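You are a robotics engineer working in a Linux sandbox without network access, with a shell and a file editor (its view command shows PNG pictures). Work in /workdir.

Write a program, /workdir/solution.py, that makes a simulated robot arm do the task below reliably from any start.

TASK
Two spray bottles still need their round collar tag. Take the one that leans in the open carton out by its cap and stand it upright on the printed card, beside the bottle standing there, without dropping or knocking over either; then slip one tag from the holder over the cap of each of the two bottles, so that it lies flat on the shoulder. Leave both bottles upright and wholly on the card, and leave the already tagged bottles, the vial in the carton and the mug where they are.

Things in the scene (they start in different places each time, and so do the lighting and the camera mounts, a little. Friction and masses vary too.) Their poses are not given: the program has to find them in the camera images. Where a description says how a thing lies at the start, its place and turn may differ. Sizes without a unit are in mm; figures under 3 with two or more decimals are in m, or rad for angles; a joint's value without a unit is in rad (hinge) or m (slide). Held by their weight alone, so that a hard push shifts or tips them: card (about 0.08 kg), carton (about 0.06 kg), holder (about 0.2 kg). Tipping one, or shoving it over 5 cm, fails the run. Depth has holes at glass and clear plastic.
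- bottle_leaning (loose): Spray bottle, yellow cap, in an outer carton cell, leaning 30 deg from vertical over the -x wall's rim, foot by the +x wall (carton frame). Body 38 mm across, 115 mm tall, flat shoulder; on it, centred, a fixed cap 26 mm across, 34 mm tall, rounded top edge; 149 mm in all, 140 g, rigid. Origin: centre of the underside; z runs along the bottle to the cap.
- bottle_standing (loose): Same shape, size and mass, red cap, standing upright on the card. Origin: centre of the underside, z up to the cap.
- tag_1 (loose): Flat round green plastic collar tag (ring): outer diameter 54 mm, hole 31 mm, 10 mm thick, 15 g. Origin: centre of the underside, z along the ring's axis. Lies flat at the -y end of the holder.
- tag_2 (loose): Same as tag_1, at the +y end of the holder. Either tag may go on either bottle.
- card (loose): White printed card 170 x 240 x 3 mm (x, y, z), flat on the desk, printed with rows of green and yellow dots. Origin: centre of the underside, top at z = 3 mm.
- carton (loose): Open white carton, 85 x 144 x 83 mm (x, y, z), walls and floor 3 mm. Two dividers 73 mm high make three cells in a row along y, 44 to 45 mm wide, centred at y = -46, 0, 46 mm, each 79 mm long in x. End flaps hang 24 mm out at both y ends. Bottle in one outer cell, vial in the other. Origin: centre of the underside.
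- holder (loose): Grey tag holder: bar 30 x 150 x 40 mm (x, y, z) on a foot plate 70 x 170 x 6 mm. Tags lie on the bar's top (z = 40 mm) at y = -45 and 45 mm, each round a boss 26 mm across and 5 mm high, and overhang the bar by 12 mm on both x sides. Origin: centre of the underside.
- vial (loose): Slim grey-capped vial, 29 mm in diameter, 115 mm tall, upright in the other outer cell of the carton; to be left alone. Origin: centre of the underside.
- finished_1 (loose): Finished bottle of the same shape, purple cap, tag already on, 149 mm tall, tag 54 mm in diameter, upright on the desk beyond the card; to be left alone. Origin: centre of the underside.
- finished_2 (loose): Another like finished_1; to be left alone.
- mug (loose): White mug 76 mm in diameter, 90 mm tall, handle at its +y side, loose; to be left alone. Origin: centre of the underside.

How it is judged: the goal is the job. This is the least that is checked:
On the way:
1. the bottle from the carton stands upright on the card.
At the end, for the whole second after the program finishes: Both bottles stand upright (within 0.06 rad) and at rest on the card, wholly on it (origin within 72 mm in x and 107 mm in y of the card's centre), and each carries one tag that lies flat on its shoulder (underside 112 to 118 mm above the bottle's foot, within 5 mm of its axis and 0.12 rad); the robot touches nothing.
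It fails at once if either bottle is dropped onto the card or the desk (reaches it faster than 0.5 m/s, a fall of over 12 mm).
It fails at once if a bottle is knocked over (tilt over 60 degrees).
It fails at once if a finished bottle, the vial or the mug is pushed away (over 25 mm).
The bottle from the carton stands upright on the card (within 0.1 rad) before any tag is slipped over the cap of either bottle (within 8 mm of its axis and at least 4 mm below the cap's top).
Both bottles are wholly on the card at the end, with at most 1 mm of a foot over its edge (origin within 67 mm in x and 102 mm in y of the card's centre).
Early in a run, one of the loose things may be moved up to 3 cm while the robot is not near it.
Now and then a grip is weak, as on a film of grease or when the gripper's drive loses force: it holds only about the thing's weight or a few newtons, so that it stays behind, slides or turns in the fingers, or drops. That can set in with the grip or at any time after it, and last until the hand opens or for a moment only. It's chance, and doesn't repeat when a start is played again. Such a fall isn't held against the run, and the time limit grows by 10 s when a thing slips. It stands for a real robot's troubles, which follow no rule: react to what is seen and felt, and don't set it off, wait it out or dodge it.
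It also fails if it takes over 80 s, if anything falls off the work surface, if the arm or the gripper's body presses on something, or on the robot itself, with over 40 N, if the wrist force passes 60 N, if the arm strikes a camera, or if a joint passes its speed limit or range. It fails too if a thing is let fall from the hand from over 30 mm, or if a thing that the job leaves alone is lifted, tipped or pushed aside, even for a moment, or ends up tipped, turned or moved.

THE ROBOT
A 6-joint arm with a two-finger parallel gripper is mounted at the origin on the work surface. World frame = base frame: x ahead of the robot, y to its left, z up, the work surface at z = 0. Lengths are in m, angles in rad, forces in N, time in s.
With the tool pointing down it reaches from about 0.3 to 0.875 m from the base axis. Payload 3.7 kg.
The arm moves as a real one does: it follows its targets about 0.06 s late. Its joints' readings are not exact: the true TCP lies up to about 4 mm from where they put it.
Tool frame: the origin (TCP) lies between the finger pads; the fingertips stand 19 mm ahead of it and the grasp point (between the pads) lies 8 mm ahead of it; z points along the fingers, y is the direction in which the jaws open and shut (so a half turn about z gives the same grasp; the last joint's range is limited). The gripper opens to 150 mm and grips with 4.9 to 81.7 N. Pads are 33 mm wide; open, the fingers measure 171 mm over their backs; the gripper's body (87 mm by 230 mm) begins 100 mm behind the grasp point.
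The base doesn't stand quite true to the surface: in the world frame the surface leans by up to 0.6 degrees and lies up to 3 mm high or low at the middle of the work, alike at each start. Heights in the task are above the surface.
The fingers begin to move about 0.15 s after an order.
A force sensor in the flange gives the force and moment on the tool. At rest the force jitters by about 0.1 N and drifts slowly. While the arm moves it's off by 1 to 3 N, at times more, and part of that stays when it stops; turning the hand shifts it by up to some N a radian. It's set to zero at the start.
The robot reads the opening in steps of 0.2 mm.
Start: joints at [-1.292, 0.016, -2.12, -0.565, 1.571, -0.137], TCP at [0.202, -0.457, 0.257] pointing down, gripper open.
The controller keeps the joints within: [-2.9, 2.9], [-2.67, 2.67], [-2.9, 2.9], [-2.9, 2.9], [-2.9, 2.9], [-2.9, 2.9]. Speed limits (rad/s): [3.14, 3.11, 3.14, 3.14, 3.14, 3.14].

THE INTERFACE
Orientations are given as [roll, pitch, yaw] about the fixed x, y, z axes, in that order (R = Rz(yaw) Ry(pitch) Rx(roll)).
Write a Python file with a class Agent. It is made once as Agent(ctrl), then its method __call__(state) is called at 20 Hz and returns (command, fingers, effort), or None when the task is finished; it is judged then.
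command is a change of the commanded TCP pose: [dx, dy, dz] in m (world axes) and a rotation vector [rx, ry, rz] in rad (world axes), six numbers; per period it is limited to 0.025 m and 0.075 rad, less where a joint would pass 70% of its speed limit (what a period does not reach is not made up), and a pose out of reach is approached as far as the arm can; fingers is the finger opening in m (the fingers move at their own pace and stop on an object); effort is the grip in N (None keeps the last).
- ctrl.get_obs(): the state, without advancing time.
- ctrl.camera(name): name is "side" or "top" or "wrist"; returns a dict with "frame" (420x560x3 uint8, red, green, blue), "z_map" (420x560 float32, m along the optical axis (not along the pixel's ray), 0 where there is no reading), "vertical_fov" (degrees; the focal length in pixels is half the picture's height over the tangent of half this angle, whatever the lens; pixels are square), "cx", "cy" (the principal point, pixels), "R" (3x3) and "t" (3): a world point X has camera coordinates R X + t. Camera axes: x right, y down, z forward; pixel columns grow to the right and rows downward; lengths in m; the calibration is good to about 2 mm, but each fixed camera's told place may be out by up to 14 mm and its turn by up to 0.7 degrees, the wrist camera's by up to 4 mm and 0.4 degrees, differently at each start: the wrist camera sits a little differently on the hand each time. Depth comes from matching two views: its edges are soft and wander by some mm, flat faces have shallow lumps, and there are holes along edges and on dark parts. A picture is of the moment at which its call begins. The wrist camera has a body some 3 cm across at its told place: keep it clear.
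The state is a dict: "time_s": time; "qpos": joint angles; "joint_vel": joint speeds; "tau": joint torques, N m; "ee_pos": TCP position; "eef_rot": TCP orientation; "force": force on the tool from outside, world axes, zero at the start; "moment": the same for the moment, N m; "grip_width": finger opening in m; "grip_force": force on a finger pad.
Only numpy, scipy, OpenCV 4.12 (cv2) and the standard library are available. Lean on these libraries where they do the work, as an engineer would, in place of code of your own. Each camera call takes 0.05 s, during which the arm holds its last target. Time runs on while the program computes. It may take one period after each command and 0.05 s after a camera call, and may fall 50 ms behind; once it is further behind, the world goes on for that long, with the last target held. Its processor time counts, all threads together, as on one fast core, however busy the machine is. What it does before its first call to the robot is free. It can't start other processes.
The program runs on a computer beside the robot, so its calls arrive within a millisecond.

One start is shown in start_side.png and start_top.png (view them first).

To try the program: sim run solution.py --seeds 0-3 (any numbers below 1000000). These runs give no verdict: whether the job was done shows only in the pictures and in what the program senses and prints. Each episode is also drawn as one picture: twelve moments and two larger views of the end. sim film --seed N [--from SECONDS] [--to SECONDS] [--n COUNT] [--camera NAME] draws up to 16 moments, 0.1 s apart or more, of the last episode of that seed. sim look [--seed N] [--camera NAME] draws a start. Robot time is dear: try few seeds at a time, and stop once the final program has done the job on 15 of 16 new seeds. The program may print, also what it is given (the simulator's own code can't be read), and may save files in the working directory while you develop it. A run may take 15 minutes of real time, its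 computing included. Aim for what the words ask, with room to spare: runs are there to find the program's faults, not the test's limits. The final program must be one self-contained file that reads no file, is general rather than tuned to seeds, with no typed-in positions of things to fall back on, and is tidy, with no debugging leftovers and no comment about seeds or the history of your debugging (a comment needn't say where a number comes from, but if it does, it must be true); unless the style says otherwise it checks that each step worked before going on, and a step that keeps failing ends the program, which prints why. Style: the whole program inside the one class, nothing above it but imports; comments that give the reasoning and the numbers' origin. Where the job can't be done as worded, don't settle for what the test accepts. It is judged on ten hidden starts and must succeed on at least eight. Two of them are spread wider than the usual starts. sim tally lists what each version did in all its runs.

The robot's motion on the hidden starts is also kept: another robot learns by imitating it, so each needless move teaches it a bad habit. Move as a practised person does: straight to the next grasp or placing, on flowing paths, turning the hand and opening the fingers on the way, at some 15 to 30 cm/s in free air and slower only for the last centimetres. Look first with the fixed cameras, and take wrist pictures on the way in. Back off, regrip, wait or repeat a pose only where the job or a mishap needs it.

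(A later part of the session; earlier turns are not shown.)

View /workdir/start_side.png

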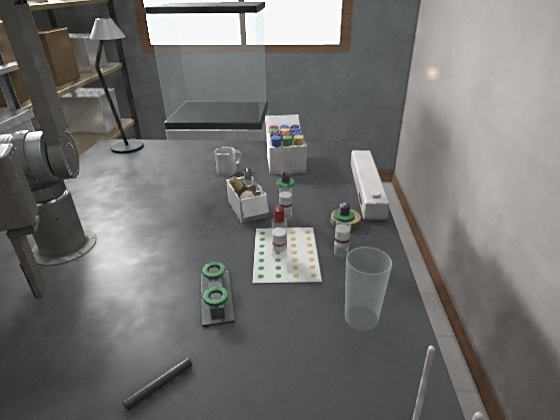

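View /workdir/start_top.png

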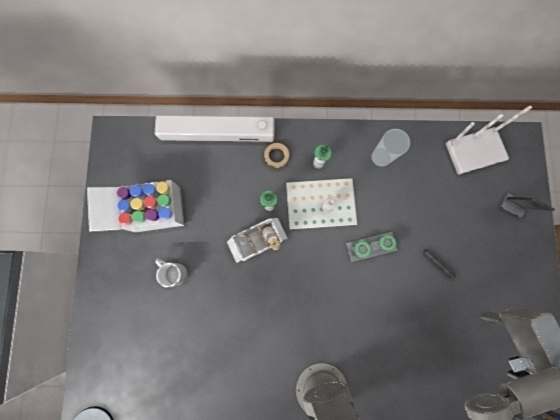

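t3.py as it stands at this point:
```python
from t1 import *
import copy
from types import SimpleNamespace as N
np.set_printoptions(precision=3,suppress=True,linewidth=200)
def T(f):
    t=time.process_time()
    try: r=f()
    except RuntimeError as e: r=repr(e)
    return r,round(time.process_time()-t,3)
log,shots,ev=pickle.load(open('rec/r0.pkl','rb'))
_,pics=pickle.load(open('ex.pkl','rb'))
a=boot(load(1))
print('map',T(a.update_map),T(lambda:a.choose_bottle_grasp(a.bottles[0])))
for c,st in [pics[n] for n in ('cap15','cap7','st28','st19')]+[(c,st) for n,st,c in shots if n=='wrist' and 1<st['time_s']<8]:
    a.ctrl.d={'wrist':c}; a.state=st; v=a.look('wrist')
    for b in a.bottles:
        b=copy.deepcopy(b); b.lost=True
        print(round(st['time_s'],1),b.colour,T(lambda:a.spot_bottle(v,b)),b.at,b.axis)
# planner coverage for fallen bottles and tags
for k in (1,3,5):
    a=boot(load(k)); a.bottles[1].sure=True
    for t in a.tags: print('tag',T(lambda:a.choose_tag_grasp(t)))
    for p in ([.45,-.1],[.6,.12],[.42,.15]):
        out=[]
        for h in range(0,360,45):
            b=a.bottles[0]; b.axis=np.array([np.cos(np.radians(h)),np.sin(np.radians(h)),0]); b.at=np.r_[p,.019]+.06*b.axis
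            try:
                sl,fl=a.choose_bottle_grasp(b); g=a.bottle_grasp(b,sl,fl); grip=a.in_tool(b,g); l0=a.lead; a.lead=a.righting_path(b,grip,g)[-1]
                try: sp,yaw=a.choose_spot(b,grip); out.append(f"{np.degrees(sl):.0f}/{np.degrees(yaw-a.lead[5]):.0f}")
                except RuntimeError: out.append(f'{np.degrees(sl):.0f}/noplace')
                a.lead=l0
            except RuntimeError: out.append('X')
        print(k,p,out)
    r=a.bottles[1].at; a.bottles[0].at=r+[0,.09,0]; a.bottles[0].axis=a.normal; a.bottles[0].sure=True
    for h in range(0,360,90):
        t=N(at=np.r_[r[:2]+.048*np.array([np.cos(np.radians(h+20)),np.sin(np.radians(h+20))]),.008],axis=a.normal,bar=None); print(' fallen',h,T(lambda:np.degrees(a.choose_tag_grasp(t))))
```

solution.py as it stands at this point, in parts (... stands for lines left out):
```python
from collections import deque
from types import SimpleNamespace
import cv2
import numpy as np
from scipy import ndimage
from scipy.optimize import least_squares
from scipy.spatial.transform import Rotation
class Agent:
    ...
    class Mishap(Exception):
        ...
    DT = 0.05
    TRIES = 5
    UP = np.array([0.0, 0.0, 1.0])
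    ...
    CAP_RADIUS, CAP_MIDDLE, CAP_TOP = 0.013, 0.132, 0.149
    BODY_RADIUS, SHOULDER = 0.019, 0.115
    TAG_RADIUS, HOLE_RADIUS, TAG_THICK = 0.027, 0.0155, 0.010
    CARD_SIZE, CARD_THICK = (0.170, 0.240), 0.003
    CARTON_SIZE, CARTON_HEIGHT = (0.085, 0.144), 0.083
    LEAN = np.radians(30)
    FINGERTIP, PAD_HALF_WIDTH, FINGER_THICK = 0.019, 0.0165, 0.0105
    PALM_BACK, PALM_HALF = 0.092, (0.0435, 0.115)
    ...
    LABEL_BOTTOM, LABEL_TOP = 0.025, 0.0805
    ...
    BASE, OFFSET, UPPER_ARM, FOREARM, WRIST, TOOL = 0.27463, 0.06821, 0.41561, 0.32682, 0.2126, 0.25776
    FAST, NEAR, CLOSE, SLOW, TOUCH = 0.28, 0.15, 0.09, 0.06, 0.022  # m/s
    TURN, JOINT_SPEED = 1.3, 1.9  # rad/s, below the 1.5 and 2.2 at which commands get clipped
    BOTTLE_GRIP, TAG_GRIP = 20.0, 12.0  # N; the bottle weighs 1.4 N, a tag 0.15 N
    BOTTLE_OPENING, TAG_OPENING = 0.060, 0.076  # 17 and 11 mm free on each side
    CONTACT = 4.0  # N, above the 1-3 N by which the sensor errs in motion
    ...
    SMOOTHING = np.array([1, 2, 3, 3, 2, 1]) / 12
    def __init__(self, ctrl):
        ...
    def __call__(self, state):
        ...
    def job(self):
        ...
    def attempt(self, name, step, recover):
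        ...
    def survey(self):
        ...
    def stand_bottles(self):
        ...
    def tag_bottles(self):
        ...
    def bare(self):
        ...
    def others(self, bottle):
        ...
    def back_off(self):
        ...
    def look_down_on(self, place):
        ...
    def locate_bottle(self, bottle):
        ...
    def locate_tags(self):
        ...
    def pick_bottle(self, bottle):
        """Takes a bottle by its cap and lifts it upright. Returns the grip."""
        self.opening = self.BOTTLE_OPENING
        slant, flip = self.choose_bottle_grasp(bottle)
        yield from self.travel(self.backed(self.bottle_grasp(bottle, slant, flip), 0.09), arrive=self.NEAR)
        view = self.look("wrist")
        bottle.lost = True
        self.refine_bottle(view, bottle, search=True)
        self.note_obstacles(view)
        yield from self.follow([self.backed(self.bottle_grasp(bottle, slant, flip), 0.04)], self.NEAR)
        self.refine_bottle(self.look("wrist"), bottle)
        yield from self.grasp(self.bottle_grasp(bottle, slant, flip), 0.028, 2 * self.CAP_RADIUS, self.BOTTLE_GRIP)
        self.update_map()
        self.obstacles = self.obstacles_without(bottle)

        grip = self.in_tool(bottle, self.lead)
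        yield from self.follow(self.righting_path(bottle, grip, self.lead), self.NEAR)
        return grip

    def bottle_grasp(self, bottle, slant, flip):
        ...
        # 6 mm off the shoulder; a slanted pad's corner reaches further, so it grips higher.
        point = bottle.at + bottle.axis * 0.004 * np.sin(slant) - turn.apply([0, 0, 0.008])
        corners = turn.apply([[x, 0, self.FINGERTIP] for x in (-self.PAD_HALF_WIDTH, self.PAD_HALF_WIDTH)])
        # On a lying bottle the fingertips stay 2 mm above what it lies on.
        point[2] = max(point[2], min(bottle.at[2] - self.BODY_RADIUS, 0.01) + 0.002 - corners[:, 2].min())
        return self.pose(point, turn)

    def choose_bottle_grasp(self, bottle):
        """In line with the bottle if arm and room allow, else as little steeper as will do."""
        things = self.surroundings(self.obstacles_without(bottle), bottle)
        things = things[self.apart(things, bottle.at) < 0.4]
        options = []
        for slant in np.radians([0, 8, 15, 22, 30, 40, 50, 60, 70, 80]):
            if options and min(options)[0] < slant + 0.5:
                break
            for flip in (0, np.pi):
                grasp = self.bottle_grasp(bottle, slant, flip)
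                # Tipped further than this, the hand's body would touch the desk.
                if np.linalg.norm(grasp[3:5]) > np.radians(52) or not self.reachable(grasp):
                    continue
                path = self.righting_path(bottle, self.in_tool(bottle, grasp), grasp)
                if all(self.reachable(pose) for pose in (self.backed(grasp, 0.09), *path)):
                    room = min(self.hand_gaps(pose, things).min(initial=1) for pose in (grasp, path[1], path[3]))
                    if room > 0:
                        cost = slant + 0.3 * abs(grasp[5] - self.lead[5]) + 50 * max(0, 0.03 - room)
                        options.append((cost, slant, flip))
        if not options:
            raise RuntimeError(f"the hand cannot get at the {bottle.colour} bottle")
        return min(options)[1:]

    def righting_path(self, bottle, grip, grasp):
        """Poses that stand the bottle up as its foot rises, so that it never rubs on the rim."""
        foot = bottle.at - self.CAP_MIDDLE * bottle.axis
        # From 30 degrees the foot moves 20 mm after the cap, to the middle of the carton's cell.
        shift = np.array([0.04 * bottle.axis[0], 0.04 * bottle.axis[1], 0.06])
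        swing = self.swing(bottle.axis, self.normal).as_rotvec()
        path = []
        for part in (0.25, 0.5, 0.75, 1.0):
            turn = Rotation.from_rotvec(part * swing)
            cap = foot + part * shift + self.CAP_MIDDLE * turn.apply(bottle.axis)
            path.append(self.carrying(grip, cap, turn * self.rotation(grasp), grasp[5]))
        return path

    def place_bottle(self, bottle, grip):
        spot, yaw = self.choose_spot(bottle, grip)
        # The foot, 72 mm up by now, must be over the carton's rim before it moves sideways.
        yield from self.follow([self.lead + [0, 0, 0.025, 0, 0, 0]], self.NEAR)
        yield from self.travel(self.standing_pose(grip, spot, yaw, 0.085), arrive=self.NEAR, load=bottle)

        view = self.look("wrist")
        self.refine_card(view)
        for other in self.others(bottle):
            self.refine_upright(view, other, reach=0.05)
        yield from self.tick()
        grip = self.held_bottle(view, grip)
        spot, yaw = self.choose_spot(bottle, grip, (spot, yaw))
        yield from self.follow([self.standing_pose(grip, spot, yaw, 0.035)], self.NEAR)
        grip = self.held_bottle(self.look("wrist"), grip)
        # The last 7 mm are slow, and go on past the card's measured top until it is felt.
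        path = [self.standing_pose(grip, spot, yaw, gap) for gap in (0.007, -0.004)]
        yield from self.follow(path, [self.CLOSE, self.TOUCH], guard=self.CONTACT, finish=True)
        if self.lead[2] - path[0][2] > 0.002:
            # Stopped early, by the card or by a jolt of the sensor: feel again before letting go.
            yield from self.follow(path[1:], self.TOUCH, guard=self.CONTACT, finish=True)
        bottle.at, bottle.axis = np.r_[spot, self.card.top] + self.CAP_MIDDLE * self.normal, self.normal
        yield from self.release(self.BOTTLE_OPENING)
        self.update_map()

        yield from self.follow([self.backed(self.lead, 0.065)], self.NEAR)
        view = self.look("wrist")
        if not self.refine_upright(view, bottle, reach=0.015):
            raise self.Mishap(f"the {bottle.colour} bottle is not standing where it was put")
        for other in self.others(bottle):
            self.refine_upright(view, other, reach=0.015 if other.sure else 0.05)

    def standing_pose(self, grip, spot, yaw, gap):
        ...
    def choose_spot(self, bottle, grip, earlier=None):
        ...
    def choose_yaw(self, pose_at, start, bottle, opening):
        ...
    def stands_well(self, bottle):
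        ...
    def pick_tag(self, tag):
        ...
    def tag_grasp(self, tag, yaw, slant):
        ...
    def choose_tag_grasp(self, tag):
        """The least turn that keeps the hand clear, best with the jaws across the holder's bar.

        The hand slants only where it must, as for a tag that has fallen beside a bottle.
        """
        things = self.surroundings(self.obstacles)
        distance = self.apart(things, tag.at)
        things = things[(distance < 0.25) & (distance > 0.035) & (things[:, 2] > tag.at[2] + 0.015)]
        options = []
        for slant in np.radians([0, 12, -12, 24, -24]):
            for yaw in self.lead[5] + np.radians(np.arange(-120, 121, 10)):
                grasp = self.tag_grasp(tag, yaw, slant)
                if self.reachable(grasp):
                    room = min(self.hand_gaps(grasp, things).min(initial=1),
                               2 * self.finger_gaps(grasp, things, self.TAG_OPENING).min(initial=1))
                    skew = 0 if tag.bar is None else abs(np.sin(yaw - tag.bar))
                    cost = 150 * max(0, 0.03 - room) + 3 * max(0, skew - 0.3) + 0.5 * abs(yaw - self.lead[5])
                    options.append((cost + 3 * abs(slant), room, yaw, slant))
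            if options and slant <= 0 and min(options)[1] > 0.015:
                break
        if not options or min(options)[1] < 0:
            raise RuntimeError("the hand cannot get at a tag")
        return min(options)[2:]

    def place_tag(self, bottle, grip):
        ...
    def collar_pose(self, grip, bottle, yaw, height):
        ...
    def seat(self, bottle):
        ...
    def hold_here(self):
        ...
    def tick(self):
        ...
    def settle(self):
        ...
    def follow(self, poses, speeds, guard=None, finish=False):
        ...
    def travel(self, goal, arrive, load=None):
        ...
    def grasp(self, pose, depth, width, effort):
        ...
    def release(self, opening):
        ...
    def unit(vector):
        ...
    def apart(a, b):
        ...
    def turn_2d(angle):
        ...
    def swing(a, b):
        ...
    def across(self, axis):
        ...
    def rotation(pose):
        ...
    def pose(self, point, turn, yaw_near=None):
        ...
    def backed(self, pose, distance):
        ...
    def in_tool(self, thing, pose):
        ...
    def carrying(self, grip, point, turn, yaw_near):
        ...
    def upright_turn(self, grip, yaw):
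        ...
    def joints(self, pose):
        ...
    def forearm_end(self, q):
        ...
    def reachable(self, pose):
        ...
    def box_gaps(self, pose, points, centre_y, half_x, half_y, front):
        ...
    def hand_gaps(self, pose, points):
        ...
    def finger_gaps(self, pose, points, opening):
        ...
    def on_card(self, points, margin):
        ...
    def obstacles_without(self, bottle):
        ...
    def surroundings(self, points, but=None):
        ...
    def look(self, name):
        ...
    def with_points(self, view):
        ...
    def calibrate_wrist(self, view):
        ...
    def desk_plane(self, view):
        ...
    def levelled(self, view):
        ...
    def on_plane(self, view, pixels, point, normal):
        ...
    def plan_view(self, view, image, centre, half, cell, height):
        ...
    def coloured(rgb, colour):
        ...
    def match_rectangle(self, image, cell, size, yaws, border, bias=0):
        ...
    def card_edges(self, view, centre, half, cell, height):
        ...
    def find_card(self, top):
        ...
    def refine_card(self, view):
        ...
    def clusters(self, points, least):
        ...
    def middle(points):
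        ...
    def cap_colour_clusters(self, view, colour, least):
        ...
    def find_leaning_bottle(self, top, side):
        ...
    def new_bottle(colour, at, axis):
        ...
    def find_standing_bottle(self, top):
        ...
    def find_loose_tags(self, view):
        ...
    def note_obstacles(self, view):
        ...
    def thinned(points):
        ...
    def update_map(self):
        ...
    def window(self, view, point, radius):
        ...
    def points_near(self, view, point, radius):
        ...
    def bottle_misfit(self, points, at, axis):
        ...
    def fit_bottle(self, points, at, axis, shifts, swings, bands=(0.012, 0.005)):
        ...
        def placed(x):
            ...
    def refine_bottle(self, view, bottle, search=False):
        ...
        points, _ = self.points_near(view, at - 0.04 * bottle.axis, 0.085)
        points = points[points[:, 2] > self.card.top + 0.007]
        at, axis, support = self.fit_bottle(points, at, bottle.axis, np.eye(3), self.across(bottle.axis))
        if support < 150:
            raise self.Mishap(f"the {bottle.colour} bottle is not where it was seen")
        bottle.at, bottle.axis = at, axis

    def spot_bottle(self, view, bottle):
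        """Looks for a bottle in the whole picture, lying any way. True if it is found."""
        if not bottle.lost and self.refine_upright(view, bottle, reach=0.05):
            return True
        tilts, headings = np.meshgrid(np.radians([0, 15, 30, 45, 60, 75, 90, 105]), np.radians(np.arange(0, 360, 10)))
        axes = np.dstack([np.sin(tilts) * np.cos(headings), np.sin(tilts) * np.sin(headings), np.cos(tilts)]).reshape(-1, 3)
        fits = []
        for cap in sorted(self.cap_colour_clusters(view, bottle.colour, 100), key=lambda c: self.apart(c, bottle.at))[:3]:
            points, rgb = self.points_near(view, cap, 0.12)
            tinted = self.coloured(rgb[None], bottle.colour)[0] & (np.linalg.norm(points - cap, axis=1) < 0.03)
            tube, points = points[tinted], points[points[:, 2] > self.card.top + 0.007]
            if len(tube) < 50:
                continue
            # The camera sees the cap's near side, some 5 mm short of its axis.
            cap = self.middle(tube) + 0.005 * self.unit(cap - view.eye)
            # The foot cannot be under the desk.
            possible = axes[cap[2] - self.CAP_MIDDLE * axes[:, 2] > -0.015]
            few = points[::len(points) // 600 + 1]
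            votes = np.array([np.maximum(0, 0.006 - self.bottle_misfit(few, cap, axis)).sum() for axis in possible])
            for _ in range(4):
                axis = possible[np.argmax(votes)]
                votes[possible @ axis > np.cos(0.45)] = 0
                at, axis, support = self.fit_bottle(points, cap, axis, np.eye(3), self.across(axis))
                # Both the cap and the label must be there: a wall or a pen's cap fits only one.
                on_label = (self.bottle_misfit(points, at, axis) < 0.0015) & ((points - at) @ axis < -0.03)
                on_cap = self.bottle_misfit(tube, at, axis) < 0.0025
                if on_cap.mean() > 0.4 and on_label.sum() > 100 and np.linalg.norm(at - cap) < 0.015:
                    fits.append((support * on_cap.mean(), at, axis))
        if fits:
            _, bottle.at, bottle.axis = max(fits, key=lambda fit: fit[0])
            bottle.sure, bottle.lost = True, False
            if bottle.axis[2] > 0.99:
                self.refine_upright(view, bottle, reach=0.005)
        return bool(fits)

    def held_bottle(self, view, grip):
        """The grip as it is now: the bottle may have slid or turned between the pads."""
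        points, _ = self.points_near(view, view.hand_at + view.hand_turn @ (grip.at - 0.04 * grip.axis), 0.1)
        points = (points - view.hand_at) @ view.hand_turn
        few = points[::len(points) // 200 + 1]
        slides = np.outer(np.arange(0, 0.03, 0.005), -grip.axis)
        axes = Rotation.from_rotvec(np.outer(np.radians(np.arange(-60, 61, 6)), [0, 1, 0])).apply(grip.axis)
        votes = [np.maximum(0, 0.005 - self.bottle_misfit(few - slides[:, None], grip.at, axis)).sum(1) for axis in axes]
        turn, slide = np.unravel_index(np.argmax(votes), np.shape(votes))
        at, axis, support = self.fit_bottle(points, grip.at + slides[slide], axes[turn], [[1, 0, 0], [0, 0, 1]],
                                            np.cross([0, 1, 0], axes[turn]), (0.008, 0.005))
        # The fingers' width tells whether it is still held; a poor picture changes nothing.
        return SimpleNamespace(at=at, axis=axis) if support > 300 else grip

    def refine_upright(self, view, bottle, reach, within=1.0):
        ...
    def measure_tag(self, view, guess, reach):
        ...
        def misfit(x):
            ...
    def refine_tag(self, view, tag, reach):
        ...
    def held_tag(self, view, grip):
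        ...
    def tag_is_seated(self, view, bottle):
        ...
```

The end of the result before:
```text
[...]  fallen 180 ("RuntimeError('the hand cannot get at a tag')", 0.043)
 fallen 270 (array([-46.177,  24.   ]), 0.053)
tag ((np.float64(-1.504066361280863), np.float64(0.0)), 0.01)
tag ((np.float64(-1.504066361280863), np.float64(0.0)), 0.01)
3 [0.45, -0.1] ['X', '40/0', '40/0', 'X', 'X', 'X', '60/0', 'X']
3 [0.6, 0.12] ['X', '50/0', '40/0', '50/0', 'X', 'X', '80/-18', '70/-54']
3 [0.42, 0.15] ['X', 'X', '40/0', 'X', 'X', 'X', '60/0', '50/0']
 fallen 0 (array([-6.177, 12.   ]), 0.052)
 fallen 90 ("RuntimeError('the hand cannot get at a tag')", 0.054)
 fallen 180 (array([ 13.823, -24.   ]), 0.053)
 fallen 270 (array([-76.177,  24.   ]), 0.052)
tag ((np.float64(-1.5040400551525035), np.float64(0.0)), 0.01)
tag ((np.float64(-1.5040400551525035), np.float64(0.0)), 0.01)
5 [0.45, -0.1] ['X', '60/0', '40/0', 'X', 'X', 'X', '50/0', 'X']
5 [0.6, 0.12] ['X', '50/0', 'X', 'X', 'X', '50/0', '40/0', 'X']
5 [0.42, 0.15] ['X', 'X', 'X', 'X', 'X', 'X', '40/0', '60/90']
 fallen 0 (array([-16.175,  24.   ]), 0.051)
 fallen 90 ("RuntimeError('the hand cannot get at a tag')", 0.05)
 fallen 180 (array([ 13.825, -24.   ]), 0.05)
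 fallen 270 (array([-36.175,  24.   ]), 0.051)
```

```bash
cd /workdir; cat > ed.py <<'E'
s=open('/workdir/solution.py').read()
def between(a,b,new):
    global s
    i=s.index(a); j=s.index(b,i); s=s[:i]+new+s[j:]; save()
def rep(a,b):
    global s
    assert s.count(a)==1,(a,s.count(a)); s=s.replace(a,b); save()
def save(): open('/workdir/solution.py','w').write(s)
E
cat > p.py <<'E'
from ed import *
between("    def spot_bottle(","    def held_bottle(",'''    def bottle_evidence(self, view, at, axis, tolerance):
        """From -1 to 1: how much of the cap and the label the picture shows where they should be.

        Seeing through a part counts against it; a part that is hidden counts for nothing.
        """
        facing = view.eye - at - (view.eye - at) @ axis * axis
        facing = self.unit(facing)
        angles = np.radians(np.arange(-60, 61, 20))[:, None]
        arc = np.cos(angles) * facing + np.sin(angles) * np.cross(axis, facing)
        hoops = [(h, self.CAP_RADIUS) for h in np.linspace(0.119, 0.143, 6)]
        hoops += [(h, self.BODY_RADIUS) for h in np.linspace(0.034, 0.076, 6)] + [(self.LABEL_TOP, 0.015)]
        samples = np.vstack([at + (h - self.CAP_MIDDLE) * axis + r * arc for h, r in hoops])
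        local = (samples - view.eye) @ view.turn @ view.lens.T
        columns, rows = np.round(local[:, :2] / local[:, 2:]).astype(int).T
        inside = (rows >= 0) & (rows < view.depth.shape[0]) & (columns >= 0) & (columns < view.depth.shape[1])
        pixels = rows[inside], columns[inside]
        fits = view.valid[pixels] & (self.bottle_misfit(view.points[pixels], at, axis) < tolerance)
        through = ~fits & (view.depth[pixels] > local[inside, 2])
        return (fits.sum() - through.sum() - 0.5 * (~view.valid[pixels]).sum()) / len(samples)

    def spot_bottle(self, view, bottle):
        """Looks for a bottle in the whole picture, lying any way. True if it is found."""
        if not bottle.lost and self.refine_upright(view, bottle, reach=0.05):
            return True
        axes = np.array([[np.sin(tilt) * np.cos(heading), np.sin(tilt) * np.sin(heading), np.cos(tilt)]
                         for tilt in np.radians([3, 16, 30, 45, 60, 75, 90, 105])
                         for heading in np.linspace(0, 2 * np.pi, 3 + int(30 * np.sin(tilt)), endpoint=False)])
        fits = [(0.45, None, None)]
        for cap in sorted(self.cap_colour_clusters(view, bottle.colour, 100), key=lambda c: self.apart(c, bottle.at))[:3]:
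            points, rgb = self.points_near(view, cap, 0.12)
            tube = points[self.coloured(rgb[None], bottle.colour)[0] & (np.linalg.norm(points - cap, axis=1) < 0.03)]
            if len(tube) < 50:
                continue
            points = points[points[:, 2] > self.card.top + 0.007]
            # The camera sees the cap's near side, some 5 mm short of its axis.
            cap = self.middle(tube) + 0.005 * self.unit(cap - view.eye)
            # The foot cannot be under the desk.
            possible = axes[cap[2] - self.CAP_MIDDLE * axes[:, 2] > -0.015]
            votes = np.array([self.bottle_evidence(view, cap, axis, 0.006) for axis in possible])
            for _ in range(3):
                axis = possible[np.argmax(votes)]
                votes[possible @ axis > np.cos(0.35)] = -1
                at, axis, _ = self.fit_bottle(points, cap, axis, np.eye(3), self.across(axis), (0.008, 0.004))
                if np.mean(self.bottle_misfit(tube, at, axis) < 0.0025) > 0.4:
                    fits.append((self.bottle_evidence(view, at, axis, 0.002), at, axis))
        _, at, axis = max(fits, key=lambda fit: fit[0])
        if at is None:
            return False
        bottle.at, bottle.axis, bottle.sure, bottle.lost = at, axis, True, False
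        if axis[2] > 0.99:
            self.refine_upright(view, bottle, reach=0.005)
        return True

''')
between("    def choose_bottle_grasp(","    def place_bottle(",'''    def choose_bottle_grasp(self, bottle):
        """(slant, flip, spin): in line with the bottle if arm and room allow, else a little steeper.

        A bottle that lies flat may also need a spin about the vertical while it is stood up,
        to keep the tipped hand within the arm's reach.
        """
        things = self.surroundings(self.obstacles_without(bottle), bottle)
        things = things[self.apart(things, bottle.at) < 0.4]
        spins = np.radians([0, 45, -45, 90, -90, 135, -135] if bottle.axis[2] < 0.6 else [0])
        options = []
        for slant in np.radians([0, 8, 15, 22, 30, 40, 50, 60, 70, 80]):
            if options and min(options)[0] < slant + 0.5:
                break
            for flip in (0, np.pi):
                grasp = self.bottle_grasp(bottle, slant, flip)
                # Tipped further than 52 degrees, the hand's body would come near the desk.
                if (np.linalg.norm(grasp[3:5]) > np.radians(52) or self.hand_gaps(grasp, things).min(initial=1) < 0
                        or not (self.reachable(grasp) and self.reachable(self.backed(grasp, 0.09)))):
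                    continue
                grip = self.in_tool(bottle, grasp)
                for spin in spins:
                    path = self.righting_path(bottle, grip, grasp, spin)
                    if all(self.reachable(pose) for pose in path):
                        room = min(self.hand_gaps(pose, things).min(initial=1) for pose in (grasp, *path))
                        if room > 0:
                            turning = abs(grasp[5] - self.lead[5]) + abs(spin)
                            options.append((slant + 0.3 * turning + 50 * max(0, 0.03 - room), slant, flip, spin))
                        if room > 0.03:
                            break
        if not options:
            raise RuntimeError(f"the hand cannot get at the {bottle.colour} bottle")
        return min(options)[1:]

    def righting_path(self, bottle, grip, grasp, spin):
        """Poses that stand the bottle up as its foot rises, so that it never rubs on the rim."""
        foot = bottle.at - self.CAP_MIDDLE * bottle.axis
        # From 30 degrees the foot moves 20 mm after the cap, to the middle of the carton's cell.
        # A lying bottle's cap rises almost straight up, away from whatever is beside it.
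        shift = np.r_[(0.04 if bottle.axis[2] > 0.6 else 0.1) * bottle.axis[:2], 0.06]
        swing = self.swing(bottle.axis, self.normal).as_rotvec()
        path = [grasp]
        for part in (0.25, 0.5, 0.75, 1.0):
            turn = Rotation.from_rotvec(part * swing)
            cap = foot + part * shift + self.CAP_MIDDLE * turn.apply(bottle.axis)
            turn = Rotation.from_euler("z", part ** 2 * spin) * turn
            path.append(self.carrying(grip, cap, turn * self.rotation(grasp), path[-1][5]))
        return path[1:]

''')
rep("slant, flip = self.choose_bottle_grasp(bottle)","slant, flip, spin = self.choose_bottle_grasp(bottle)")
rep("self.righting_path(bottle, grip, self.lead)","self.righting_path(bottle, grip, self.lead, spin)")
rep("[0, 12, -12, 24, -24]","[0, 12, -12, 24, -24, 34, -34]")
E
python3 p.py; sed -i 's/sl,fl=a/sl,fl,spin=a/; s/righting_path(b,grip,g)/righting_path(b,grip,g,spin)/; s#{np.degrees(sl):.0f}/{np#{np.degrees(sl):.0f}/{np.degrees(spin):.0f}/{np#; s/b.at,b.axis)$/b.at,b.axis,round(a.bottle_evidence(v,b.at,b.axis,.002),2))/; s/a=boot(load(k)); a.bottles\[1\].sure=True/a=boot(load(k)); a.obstacles=a.obstacles_without(a.bottles[0]); a.bottles[1].sure=True/; s/\[.42,.15\]):/[.42,.15],[.55,.25],[.35,-.1]):/' t3.py; OMP_NUM_THREADS=1 python3 t3.py
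```

```text
map (None, 0.015) ((np.float64(0.3839724354387525), 0, np.float64(0.0)), 0.007)
2.8 yellow (True, 0.075) [ 0.397 -0.211  0.114] [-0.199 -0.008  0.98 ] 0.7
2.8 red (True, 0.083) [ 0.475 -0.052  0.136] [0.006 0.006 1.   ] 0.77
3.9 yellow (True, 0.091) [ 0.394 -0.211  0.122] [-0.178 -0.071  0.982] 0.82
3.9 red (True, 0.08) [ 0.475 -0.052  0.136] [0.006 0.006 1.   ] 0.86
5.9 yellow (True, 0.144) [ 0.394 -0.21   0.127] [-0.503 -0.043  0.863] 0.65
5.9 red (False, 0.002) [ 0.471 -0.048  0.135] [0.006 0.006 1.   ] -0.23
7.0 yellow (True, 0.144) [ 0.395 -0.21   0.127] [-0.51  -0.012  0.86 ] 0.54
7.0 red (False, 0.083) [ 0.471 -0.048  0.135] [0.006 0.006 1.   ] -0.18
1.6 yellow (True, 0.149) [ 0.394 -0.21   0.129] [-0.507 -0.021  0.862] 0.72
1.6 red (False, 0.075) [ 0.471 -0.048  0.135] [0.006 0.006 1.   ] -0.1
2.0 yellow (True, 0.162) [ 0.395 -0.211  0.129] [-0.504 -0.03   0.863] 0.78
2.0 red (False, 0.081) [ 0.471 -0.048  0.135] [0.006 0.006 1.   ] -0.1
5.2 yellow (False, 0.075) [ 0.399 -0.212  0.127] [-0.497 -0.052  0.866] -0.39
5.2 red (True, 0.097) [ 0.474 -0.053  0.136] [0.006 0.006 1.   ] 0.74
5.6 yellow (False, 0.076) [ 0.399 -0.212  0.127] [-0.497 -0.052  0.866] 0.0
5.6 red (True, 0.094) [ 0.474 -0.053  0.137] [0.006 0.006 1.   ] 0.74
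7.2 yellow (True, 0.106) [0.426 0.029 0.137] [0.006 0.006 1.   ] 0.83
7.2 red (True, 0.103) [ 0.474 -0.053  0.137] [0.006 0.006 1.   ] 0.8
tag ((np.float64(-1.6786074276457867), np.float64(0.0)), 0.01)
tag ((np.float64(-1.6786074276457867), np.float64(0.0)), 0.009)
1 [0.45, -0.1] ['60/-90/0', '50/0/36', '40/0/0', 'X', 'X', 'X', '60/0/0', 'X']
1 [0.6, 0.12] ['X', '60/0/-126', '50/0/0', '50/0/0', '70/-45/36', '70/45/0', 'X', 'X']
1 [0.42, 0.15] ['50/-45/-36', '60/45/-18', '40/0/0', 'X', 'X', 'X', '80/0/0', '80/-45/0']
1 [0.55, 0.25] ['50/0/-72', '50/0/36', '50/0/0', '40/0/0', '60/0/0', '70/45/0', '50/0/0', '60/0/-36']
1 [0.35, -0.1] ['X', 'X', 'X', 'X', 'X', 'X', '60/-90/0', '50/-90/18']
 fallen 0 (array([ 3.823, 24.   ]), 0.068)
 fallen 90 ("RuntimeError('the hand cannot get at a tag')", 0.059)
 fallen 180 ("RuntimeError('the hand cannot get at a tag')", 0.056)
 fallen 270 (array([-56.177,  24.   ]), 0.051)
tag ((np.float64(-1.504066361280863), np.float64(0.0)), 0.009)
tag ((np.float64(-1.504066361280863), np.float64(0.0)), 0.009)
3 [0.45, -0.1] ['X', '40/0/0', '40/0/0', 'X', 'X', 'X', '60/0/-36', 'X']
3 [0.6, 0.12] ['70/-45/-54', '50/0/0', '40/0/0', '50/0/0', '70/-45/126', '80/45/-18', '80/0/-18', '70/0/-54']
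3 [0.42, 0.15] ['40/-45/0', '40/45/0', '40/0/0', 'X', 'X', 'X', '60/0/0', '50/0/0']
3 [0.55, 0.25] ['50/0/18', '60/45/-144', '60/0/126', '40/0/0', '60/0/36', '70/45/0', '40/0/0', '40/0/0']
3 [0.35, -0.1] ['X', '50/45/0', 'X', 'X', 'X', 'X', '50/-45/0', '50/-90/0']
 fallen 0 (array([-6.177, 12.   ]), 0.069)
 fallen 90 ("RuntimeError('the hand cannot get at a tag')", 0.069)
 fallen 180 (array([ 13.823, -24.   ]), 0.05)
 fallen 270 (array([-76.177,  24.   ]), 0.05)
tag ((np.float64(-1.5040400551525035), np.float64(0.0)), 0.011)
tag ((np.float64(-1.5040400551525035), np.float64(0.0)), 0.01)
5 [0.45, -0.1] ['X', '70/45/0', '40/0/0', 'X', 'X', 'X', '50/0/0', '50/-45/0']
5 [0.6, 0.12] ['70/-45/126', '50/0/0', '70/45/-54', '70/0/-54', '70/-45/-54', '50/0/0', '40/0/0', 'X']
5 [0.42, 0.15] ['X', '60/45/-18', '40/0/0', 'X', 'X', 'X', '40/0/0', '60/-45/126']
5 [0.55, 0.25] ['50/0/18', '60/45/-18', '50/0/0', '50/0/0', '60/0/-72', '70/45/-180', '60/0/126', '70/noplace']
5 [0.35, -0.1] ['50/90/0', '50/45/0', 'X', 'X', 'X', 'X', '50/-45/0', '50/-90/0']
 fallen 0 (array([-16.175,  24.   ]), 0.069)
 fallen 90 ("RuntimeError('the hand cannot get at a tag')", 0.066)
 fallen 180 (array([ 13.825, -24.   ]), 0.048)
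 fallen 270 (array([-36.175,  24.   ]), 0.05)
```

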